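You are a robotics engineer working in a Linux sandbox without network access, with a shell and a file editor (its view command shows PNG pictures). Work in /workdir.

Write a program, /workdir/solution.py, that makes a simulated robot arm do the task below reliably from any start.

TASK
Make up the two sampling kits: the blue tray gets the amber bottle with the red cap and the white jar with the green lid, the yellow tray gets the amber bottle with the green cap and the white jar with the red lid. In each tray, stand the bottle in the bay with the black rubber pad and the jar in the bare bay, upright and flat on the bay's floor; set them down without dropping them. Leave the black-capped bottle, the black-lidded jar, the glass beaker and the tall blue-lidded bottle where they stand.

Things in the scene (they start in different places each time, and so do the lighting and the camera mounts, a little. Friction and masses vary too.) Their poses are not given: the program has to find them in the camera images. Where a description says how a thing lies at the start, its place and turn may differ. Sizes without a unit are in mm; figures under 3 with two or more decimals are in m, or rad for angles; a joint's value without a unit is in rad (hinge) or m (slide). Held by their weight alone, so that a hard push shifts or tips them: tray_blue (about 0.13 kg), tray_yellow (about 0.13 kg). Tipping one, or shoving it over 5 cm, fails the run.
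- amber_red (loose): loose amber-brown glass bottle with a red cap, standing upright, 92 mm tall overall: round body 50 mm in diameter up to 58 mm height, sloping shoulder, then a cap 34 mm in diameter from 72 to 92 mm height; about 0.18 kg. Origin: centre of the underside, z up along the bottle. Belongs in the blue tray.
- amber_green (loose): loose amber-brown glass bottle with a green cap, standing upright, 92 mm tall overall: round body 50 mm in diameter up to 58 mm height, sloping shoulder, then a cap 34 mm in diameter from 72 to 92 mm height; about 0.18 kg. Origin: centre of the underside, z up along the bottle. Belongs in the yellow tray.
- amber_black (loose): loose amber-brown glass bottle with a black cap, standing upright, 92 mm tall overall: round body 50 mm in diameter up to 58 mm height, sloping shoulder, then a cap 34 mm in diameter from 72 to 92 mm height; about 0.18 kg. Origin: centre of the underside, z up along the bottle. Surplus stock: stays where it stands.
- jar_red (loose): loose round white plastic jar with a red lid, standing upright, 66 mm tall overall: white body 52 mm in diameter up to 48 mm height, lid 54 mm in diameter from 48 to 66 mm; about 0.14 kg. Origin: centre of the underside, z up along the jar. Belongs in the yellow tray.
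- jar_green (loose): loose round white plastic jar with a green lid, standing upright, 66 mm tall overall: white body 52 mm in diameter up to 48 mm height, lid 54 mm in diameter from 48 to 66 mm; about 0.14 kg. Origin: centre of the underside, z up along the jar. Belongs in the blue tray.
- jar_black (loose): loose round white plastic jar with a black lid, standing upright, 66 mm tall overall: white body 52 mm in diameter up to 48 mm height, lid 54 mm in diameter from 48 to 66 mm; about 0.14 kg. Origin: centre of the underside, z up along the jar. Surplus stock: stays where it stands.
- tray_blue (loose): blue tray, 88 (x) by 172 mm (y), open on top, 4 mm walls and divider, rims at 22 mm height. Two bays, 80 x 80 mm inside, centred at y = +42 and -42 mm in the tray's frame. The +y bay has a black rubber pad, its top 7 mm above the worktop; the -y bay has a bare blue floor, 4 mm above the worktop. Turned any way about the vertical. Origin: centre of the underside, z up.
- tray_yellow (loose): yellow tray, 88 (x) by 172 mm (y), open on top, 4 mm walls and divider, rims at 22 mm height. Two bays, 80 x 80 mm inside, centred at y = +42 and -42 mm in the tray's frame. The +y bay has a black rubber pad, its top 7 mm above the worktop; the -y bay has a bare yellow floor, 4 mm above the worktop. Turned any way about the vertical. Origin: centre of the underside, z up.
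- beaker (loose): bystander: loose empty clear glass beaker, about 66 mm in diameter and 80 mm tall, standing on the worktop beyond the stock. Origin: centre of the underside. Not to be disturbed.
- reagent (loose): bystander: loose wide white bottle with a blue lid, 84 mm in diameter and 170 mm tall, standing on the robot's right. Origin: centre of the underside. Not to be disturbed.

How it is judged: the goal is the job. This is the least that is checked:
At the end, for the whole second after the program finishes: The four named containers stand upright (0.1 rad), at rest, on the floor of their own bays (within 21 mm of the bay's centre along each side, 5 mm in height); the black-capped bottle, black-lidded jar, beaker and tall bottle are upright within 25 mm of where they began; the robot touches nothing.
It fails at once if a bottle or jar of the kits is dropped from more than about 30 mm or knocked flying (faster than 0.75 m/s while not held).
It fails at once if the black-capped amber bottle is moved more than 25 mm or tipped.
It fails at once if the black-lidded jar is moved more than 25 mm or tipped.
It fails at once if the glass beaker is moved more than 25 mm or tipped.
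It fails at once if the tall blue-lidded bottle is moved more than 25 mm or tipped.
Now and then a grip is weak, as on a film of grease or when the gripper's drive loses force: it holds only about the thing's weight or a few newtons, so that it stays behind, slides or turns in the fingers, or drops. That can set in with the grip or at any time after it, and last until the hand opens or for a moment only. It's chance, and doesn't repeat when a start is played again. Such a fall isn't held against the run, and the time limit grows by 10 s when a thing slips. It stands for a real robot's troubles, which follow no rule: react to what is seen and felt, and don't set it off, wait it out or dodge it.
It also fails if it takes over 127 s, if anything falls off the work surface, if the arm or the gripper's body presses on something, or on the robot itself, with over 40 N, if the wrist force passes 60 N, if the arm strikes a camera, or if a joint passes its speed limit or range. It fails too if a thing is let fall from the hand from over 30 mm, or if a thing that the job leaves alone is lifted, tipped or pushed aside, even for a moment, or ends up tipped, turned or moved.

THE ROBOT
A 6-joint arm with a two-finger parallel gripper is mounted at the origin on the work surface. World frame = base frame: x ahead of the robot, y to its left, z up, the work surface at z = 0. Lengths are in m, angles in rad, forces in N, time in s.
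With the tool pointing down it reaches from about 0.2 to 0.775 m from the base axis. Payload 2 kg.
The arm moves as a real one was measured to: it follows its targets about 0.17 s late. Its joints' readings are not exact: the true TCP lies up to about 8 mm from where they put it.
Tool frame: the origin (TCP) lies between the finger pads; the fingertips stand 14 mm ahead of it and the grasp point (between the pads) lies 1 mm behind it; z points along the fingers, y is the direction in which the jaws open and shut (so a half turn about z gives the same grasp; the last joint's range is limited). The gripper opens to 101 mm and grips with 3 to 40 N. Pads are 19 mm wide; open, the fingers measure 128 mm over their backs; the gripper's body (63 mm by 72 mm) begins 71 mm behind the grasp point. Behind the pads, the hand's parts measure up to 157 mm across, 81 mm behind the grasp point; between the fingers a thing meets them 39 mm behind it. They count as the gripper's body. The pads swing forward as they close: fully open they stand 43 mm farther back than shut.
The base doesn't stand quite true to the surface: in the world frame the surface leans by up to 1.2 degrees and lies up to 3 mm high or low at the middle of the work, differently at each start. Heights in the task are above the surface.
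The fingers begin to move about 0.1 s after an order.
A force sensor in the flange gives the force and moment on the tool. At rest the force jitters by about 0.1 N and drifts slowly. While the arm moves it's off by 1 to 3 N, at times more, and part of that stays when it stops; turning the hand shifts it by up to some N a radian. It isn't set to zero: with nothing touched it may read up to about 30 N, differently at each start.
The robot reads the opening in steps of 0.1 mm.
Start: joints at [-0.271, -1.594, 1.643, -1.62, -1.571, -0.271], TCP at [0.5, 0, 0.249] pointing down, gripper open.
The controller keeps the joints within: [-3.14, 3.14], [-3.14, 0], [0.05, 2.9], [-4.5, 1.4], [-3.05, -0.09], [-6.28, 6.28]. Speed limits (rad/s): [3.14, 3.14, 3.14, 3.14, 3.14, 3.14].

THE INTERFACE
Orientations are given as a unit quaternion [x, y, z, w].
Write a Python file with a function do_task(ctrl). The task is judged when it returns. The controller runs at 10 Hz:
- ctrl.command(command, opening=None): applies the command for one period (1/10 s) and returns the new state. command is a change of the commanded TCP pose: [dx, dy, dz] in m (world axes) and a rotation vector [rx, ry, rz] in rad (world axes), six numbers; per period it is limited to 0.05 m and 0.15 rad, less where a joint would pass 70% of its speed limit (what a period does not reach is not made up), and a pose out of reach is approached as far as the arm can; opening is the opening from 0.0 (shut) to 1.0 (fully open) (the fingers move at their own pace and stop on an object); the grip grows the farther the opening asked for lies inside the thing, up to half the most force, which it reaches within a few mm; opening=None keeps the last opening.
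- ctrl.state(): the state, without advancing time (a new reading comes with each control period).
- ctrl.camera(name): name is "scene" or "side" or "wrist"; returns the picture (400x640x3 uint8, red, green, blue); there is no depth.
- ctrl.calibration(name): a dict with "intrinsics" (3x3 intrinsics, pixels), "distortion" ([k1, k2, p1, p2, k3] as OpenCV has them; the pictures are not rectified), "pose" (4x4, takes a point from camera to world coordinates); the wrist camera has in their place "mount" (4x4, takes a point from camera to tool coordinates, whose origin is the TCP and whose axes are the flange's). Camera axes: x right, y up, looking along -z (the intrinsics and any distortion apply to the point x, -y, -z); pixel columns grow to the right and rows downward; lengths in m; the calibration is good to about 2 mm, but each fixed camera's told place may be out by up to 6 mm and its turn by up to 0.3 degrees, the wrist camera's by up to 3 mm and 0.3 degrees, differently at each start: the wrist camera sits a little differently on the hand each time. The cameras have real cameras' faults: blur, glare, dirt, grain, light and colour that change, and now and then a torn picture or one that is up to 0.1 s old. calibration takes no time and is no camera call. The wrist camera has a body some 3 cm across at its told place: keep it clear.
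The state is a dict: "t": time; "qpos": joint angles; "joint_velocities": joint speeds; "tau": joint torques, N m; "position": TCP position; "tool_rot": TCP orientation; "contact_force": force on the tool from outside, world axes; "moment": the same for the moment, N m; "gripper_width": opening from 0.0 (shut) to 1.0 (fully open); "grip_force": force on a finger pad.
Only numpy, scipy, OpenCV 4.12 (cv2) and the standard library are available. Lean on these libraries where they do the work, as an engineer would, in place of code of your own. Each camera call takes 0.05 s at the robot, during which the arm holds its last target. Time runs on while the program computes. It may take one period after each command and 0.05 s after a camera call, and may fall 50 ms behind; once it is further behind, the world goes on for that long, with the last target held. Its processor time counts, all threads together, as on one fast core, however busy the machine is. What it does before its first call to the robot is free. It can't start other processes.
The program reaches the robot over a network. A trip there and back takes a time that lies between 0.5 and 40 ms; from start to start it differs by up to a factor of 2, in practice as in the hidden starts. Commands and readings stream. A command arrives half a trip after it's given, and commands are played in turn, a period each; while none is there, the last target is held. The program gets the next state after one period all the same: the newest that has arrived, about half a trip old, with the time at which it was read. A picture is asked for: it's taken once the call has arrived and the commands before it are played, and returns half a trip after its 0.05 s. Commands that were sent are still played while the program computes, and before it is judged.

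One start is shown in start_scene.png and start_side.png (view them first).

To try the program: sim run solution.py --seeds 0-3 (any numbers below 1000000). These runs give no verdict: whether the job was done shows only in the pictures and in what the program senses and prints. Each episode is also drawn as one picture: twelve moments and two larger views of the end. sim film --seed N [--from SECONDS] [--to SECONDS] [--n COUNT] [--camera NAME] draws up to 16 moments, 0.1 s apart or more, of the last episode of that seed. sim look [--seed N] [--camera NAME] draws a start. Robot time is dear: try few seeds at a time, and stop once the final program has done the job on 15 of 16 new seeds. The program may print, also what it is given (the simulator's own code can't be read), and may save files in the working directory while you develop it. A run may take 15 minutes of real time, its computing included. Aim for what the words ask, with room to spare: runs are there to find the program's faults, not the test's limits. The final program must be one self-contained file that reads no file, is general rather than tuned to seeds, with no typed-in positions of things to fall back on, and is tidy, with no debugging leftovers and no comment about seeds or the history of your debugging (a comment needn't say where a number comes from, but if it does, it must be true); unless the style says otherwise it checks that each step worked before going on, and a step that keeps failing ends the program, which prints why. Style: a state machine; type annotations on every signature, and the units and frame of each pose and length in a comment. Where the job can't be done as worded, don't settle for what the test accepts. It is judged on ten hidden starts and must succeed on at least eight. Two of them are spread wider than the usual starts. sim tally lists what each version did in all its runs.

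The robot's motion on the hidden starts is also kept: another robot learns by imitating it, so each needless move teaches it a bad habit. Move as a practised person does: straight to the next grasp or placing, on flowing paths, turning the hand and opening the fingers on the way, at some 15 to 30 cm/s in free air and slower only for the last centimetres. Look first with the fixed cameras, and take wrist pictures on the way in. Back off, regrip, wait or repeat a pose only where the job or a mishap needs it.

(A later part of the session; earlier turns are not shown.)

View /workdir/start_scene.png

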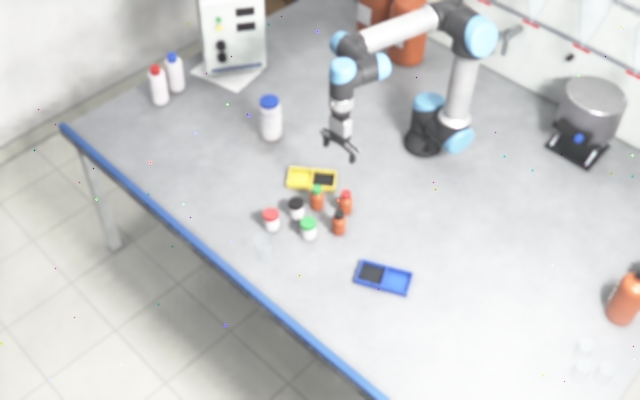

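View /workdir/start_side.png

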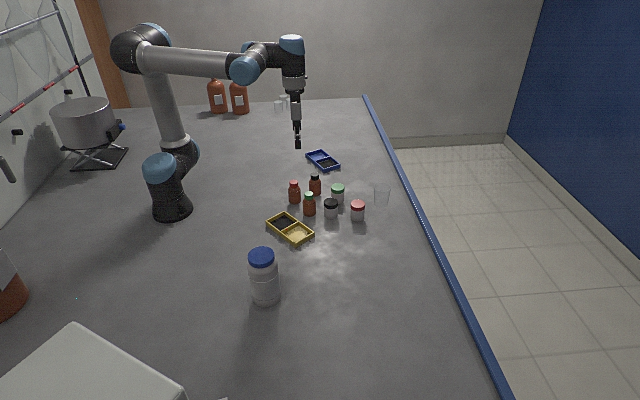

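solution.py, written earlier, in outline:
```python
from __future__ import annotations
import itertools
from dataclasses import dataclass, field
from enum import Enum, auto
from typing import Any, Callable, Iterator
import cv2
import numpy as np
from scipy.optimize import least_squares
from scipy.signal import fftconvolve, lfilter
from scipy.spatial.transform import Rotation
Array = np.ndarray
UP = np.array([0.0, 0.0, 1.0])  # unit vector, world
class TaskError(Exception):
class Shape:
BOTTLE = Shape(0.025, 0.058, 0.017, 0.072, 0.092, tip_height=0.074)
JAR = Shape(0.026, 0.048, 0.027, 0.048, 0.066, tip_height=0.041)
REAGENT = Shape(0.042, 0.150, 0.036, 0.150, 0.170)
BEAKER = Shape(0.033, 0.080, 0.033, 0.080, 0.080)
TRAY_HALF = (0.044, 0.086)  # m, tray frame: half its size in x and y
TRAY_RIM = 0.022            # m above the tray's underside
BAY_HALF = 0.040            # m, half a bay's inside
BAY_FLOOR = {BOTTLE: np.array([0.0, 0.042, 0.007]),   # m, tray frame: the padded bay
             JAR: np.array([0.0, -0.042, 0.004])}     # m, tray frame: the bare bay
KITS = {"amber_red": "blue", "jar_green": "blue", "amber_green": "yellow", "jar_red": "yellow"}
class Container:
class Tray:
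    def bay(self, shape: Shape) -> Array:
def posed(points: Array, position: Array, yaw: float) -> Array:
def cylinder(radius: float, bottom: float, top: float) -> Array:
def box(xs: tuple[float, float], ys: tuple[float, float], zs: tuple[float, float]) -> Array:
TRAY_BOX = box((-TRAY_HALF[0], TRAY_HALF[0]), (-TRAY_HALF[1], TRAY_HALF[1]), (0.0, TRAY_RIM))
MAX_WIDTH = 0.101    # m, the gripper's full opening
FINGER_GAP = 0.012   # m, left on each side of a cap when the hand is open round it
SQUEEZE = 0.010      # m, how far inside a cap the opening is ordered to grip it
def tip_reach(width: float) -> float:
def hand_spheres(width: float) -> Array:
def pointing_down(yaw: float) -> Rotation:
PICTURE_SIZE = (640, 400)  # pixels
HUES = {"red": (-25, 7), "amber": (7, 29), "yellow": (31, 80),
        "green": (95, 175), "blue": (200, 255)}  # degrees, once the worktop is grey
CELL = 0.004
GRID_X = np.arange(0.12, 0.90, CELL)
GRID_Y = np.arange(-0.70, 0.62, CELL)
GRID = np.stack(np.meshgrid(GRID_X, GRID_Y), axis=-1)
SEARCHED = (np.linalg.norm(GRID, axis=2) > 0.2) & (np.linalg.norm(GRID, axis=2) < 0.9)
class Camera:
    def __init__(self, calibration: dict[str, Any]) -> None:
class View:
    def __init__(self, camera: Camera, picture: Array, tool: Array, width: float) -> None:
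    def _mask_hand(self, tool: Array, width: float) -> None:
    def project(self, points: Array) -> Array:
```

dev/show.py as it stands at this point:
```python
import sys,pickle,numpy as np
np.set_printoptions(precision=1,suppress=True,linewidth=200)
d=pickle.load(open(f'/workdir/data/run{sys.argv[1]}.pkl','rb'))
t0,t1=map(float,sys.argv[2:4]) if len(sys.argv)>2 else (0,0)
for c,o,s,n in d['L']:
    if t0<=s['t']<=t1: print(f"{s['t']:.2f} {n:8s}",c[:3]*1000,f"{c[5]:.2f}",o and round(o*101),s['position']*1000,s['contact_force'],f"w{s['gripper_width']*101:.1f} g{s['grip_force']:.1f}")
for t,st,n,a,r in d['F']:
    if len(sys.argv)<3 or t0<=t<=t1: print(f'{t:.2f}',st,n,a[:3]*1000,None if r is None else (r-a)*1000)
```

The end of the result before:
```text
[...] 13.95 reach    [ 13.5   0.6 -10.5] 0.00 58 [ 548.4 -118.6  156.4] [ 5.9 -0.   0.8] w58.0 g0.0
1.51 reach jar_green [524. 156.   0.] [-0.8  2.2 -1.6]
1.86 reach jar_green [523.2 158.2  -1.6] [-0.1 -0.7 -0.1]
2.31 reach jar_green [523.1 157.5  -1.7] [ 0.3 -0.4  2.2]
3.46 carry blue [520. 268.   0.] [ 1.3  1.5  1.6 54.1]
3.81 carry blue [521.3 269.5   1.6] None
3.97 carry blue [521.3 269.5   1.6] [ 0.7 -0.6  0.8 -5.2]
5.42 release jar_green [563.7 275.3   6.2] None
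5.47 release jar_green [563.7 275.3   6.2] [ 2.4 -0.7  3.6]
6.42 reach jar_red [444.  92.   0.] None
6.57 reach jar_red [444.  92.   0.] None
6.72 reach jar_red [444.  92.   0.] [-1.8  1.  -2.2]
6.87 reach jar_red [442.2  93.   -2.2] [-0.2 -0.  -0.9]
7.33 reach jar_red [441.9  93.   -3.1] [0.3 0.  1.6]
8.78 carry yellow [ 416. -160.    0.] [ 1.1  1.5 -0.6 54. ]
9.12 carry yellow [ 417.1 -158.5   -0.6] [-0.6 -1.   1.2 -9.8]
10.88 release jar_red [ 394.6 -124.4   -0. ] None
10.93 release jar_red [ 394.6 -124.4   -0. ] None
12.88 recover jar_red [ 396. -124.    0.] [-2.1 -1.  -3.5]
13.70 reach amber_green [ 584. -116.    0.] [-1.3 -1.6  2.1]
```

View /workdir/pics/film_34_3.png

```bash
cd /workdir; python3 dev/show.py 3 13.8 18.5; cat > dev/wr.py <<'E'
import sys,pickle; sys.path.insert(0,'/workdir')
from solution import *
def view(d,p):
    n,a,im,st=p
    T=np.eye(4); T[:3,:3]=Rotation.from_quat(a['tool_rot']).as_matrix(); T[:3,3]=a['position']
    return View(Camera(d['cal'][n]),im,T,a['gripper_width']*.101)
if __name__=='__main__':
    d=pickle.load(open(f'/workdir/data/run{sys.argv[1]}.pkl','rb')); t0,t1=map(float,sys.argv[2:4]); cams=sys.argv[4:] or ['wrist']
    T=[]
    for p in d['P']:
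        if p[0] in cams and t0<=p[1]['t']<=t1:
            v=view(d,p); im=np.clip(v.image[...,::-1]*130,0,255).astype(np.uint8)
            cv2.drawContours(im,cv2.findContours((v.clear<.5).astype(np.uint8),cv2.RETR_LIST,1)[0],-1,(255,255,0),1)
            cv2.putText(im,f"{p[1]['t']:.2f} {p[3]}",(5,20),0,.7,(0,0,255),2); T.append(im)
    T=T[:12]; T+=[T[0]*0]*(-len(T)%3)
    cv2.imwrite('/workdir/pics/w.png',np.vstack([np.hstack(T[i:i+3]) for i in range(0,len(T),3)]))
E
python3 dev/wr.py 3 2.2 11
```

View /workdir/pics/w.png

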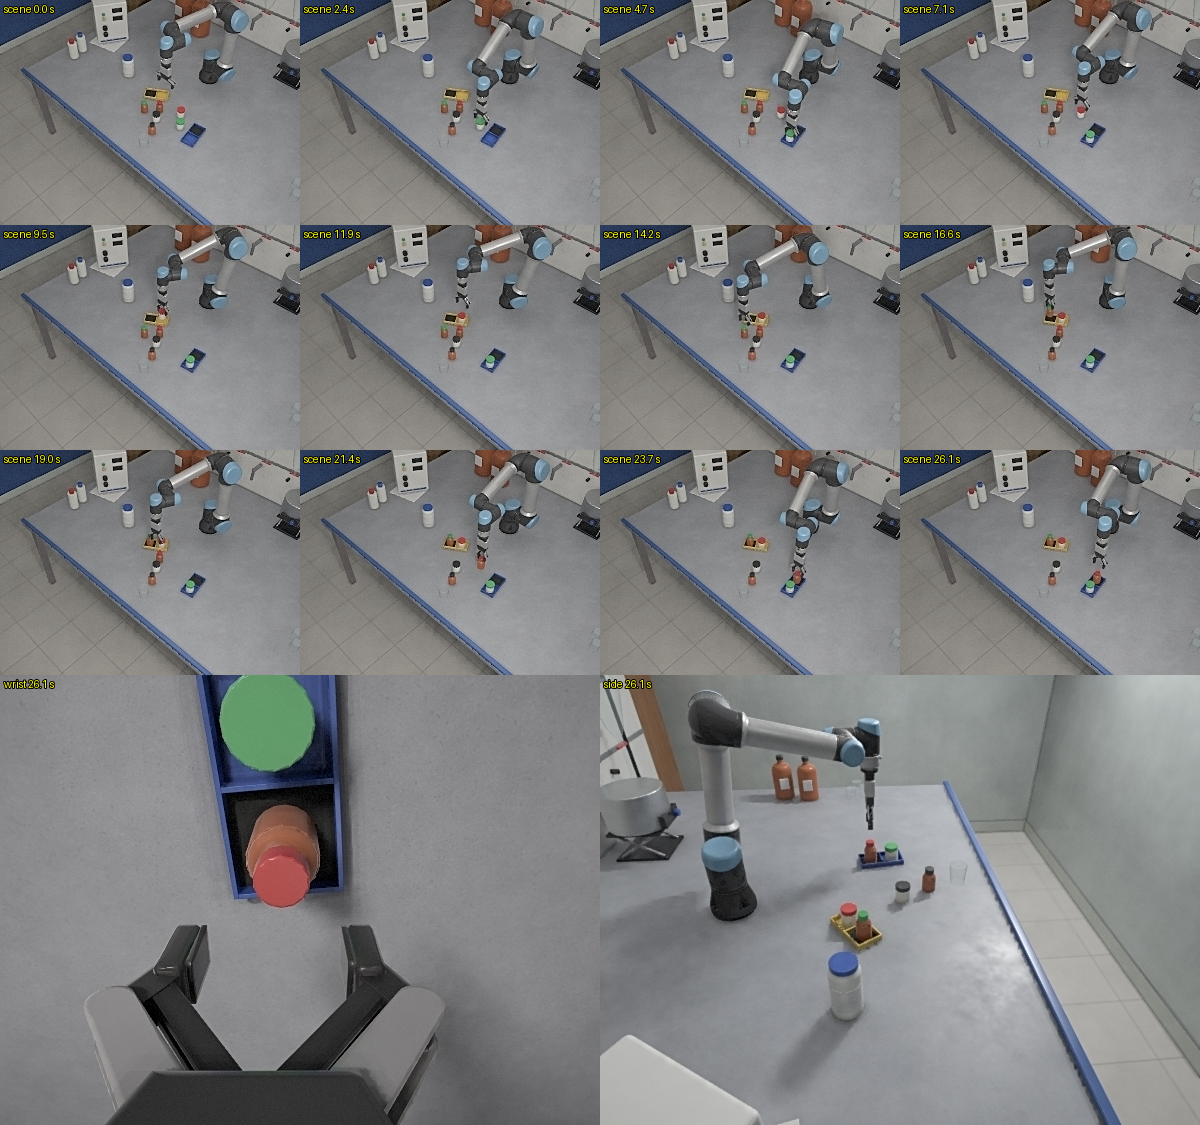

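```text
13.85 reach    [17.2 -0.8 -6.9] 0.00 58 [ 532.4 -118.8  162.4] [ 6.  -1.4 -0.4] w58.0 g0.0
13.95 reach    [ 13.5   0.6 -10.5] 0.00 58 [ 548.4 -118.6  156.4] [ 5.9 -0.   0.8] w58.0 g0.0
14.05 reach    [  7.7   0.3 -11.9] 0.00 58 [ 562.8 -118.5  148. ] [4.7 0.7 1.5] w58.0 g0.0
14.20 reach    [  1.4   0.2 -13.5] 0.00 58 [ 576.3 -117.9  133.8] [ 6.7  0.1 -0.1] w58.0 g0.0
14.30 reach    [ 0.   0.  -9.6] -0.00 58 [ 580.  -117.7  123.9] [7.  0.4 0.5] w58.0 g0.0
14.40 reach    [ 0.   0.  -7.8] -0.00 58 [ 581.4 -117.6  113.6] [ 6.4 -0.6  0.2] w58.0 g0.0
14.50 reach    [ 0.   0.  -6.1] 0.00 58 [ 581.8 -117.5  104.8] [6.2 0.5 0.1] w58.0 g0.0
14.65 reach    [-0.7 -0.2 -5.5] 0.00 58 [ 581.9 -117.5   95.4] [ 6.1 -0.7  0.4] w58.0 g0.0
14.75 reach    [ 0.   0.  -3.4] 0.00 58 [ 581.7 -117.6   90.8] [6.1 0.7 0.3] w58.0 g0.0
14.85 grip     [0. 0. 0.] 0.00 24 [ 581.5 -117.7   86.9] [ 6.  -0.8  0.8] w58.0 g0.0
14.95 grip     [0. 0. 0.] 0.00 24 [ 581.4 -117.7   84.9] [6.3 0.1 0.1] w46.6 g0.0
15.05 grip     [0. 0. 0.] 0.00 24 [ 581.4 -117.6   84.3] [5.8 1.  1.6] w34.0 g1.2
15.15 grip     [0. 0. 0.] 0.00 24 [ 581.6 -117.7   84.4] [5.  0.5 5.4] w33.1 g17.9
15.25 carry    [0.  0.  8.1] 0.00 None [ 581.4 -117.7   84.7] [ 6.1 -0.  -2.5] w33.1 g18.7
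15.35 carry    [-1.2 -0.7 15.6] 0.00 None [ 581.  -117.6   88.8] [ 6.6  0.1 -3.5] w33.1 g18.7
15.45 carry    [-15.1  -8.2  15.4] 0.00 None [ 579.6 -118.5   99.3] [ 7.   0.6 -2.3] w33.1 g18.7
15.55 carry    [-21.6 -11.7   9.8] 0.01 None [ 571.3 -123.3  112.8] [ 8.6  0.7 -2.8] w33.1 g18.7
15.65 carry    [-22.5 -12.2   6.8] 0.01 None [ 555.4 -132.3  124.9] [ 8.9  1.  -0.7] w33.1 g18.7
15.75 carry    [-22.3 -12.1   5.8] 0.01 None [ 535.3 -143.4  134.1] [ 7.2 -0.  -1.8] w33.1 g18.7
15.90 carry    [-19.5 -10.6   4.1] 0.01 None [ 507.3 -158.6  143.1] [ 6.   0.3 -2.2] w33.1 g18.7
16.06 carry    [-16.5  -9.    1.1] 0.00 None [ 485.2 -170.3  148.2] [ 5.8 -0.  -2.9] w33.1 g18.7
16.21 carry    [-13.5  -7.3  -2.9] 0.00 None [ 468.1 -179.5  149.9] [ 7.5 -0.2 -1.3] w33.1 g18.7
16.36 carry    [-7.6 -7.1 -8.5] 0.00 None [ 454.  -187.3  147.9] [ 6.2 -0.6 -1.2] w33.1 g18.7
16.51 carry    [-2.1 -1.7 -9.8] 0.00 None [ 444.8 -194.1  141.2] [ 5.6 -0.5 -1.2] w33.1 g18.7
16.61 carry    [ 0.   0.  -8.7] 0.00 None [ 441.8 -196.6  134.5] [ 6.1  0.1 -1. ] w33.1 g18.7
16.71 carry    [ 0.  0. -7.] 0.00 None [ 440.4 -197.7  126.4] [ 6.6 -1.2 -1. ] w33.1 g18.7
16.81 carry    [ 0.   0.  -5.4] 0.00 None [ 439.8 -198.   118.8] [ 6.  -0.2 -2.8] w33.1 g18.7
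16.91 carry    [ 0.  0. -4.] 0.00 None [ 439.6 -198.1  112.5] [ 6.1  1.1 -1.4] w33.1 g18.7
17.01 carry    [ 0.   0.  -2.8] 0.00 None [ 439.5 -198.1  107.5] [ 6.6  0.2 -1.2] w33.1 g18.7
17.11 set_down [ 0.   0.  -2.5] 0.00 None [ 439.6 -198.2  103.8] [ 7.3  0.  -0.9] w33.1 g18.7
17.21 set_down [ 0.   0.  -2.5] 0.00 None [ 439.6 -198.1  100.8] [ 7.1 -0.1 -1.6] w33.1 g18.7
17.31 set_down [ 0.   0.  -2.5] 0.00 None [ 439.6 -198.1   98.1] [ 6.9  0.3 -1.7] w33.1 g18.7
17.41 set_down [ 0.   0.  -2.5] 0.00 None [ 439.6 -198.2   95.6] [ 6.   0.1 -1.4] w33.1 g18.7
17.51 set_down [ 0.   0.  -2.5] 0.00 None [ 439.5 -198.2   93.1] [ 6.6 -0.4 -2.3] w33.1 g18.7
17.61 set_down [ 0.   0.  -2.5] 0.00 None [ 439.6 -198.2   90.6] [ 6.5 -0.  -1.4] w33.1 g18.7
17.71 set_down [ 0.   0.  -2.5] 0.00 None [ 439.6 -198.1   88.1] [ 7.   0.4 -1.3] w33.1 g18.7
17.81 set_down [ 0.   0.  -2.5] 0.00 None [ 440.5 -198.6   87.2] [-1.8  8.9 44.2] w33.1 g22.8
17.91 release  [0. 0. 6.] 0.00 58 [ 441.  -198.9   86.3] [-2.2 10.1 48.6] w33.1 g23.5
18.01 release  [0. 0. 0.] 0.00 None [ 439.7 -198.2   85.6] [ 6.4 -0.2  0.3] w44.6 g0.0
18.11 release  [0. 0. 0.] 0.00 None [ 439.7 -198.3   86.7] [ 6.1 -0.8  0.5] w57.0 g0.0
18.26 reach    [0.  0.  8.4] 0.00 None [ 439.6 -198.2   87.9] [ 7.  -0.3 -0.3] w58.0 g0.0
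18.36 reach    [ 0.7  1.6 15.9] -0.00 None [ 439.6 -198.    92.7] [ 6.8  0.5 -0.5] w58.0 g0.0
18.46 reach    [ 7.9 17.3 13.8] -0.00 None [ 440.6 -196.3  103.3] [ 6.  -0.5 -0.6] w58.0 g0.0
14.05 reach amber_green [ 582.7 -117.6    2.1] [-0.6  0.2 -2. ]
14.50 reach amber_green [ 582.1 -117.5    0.2] [-0.7 -0.2 -0.8]
15.75 carry yellow [ 416.5 -159.5    0.6] None
15.90 carry yellow [ 416.5 -159.5    0.6] None
16.06 carry yellow [ 416.5 -159.5    0.6] None
16.21 carry yellow [ 416.5 -159.5    0.6] [ 0.9 -2.5 -0.1 -1.3]
16.36 carry yellow [ 417.3 -162.     0.5] [-0.8 -1.1  0.6 12.1]
18.11 release amber_green [ 440.5 -198.8    2.1] [-0.7 -0.1  0.2]
```

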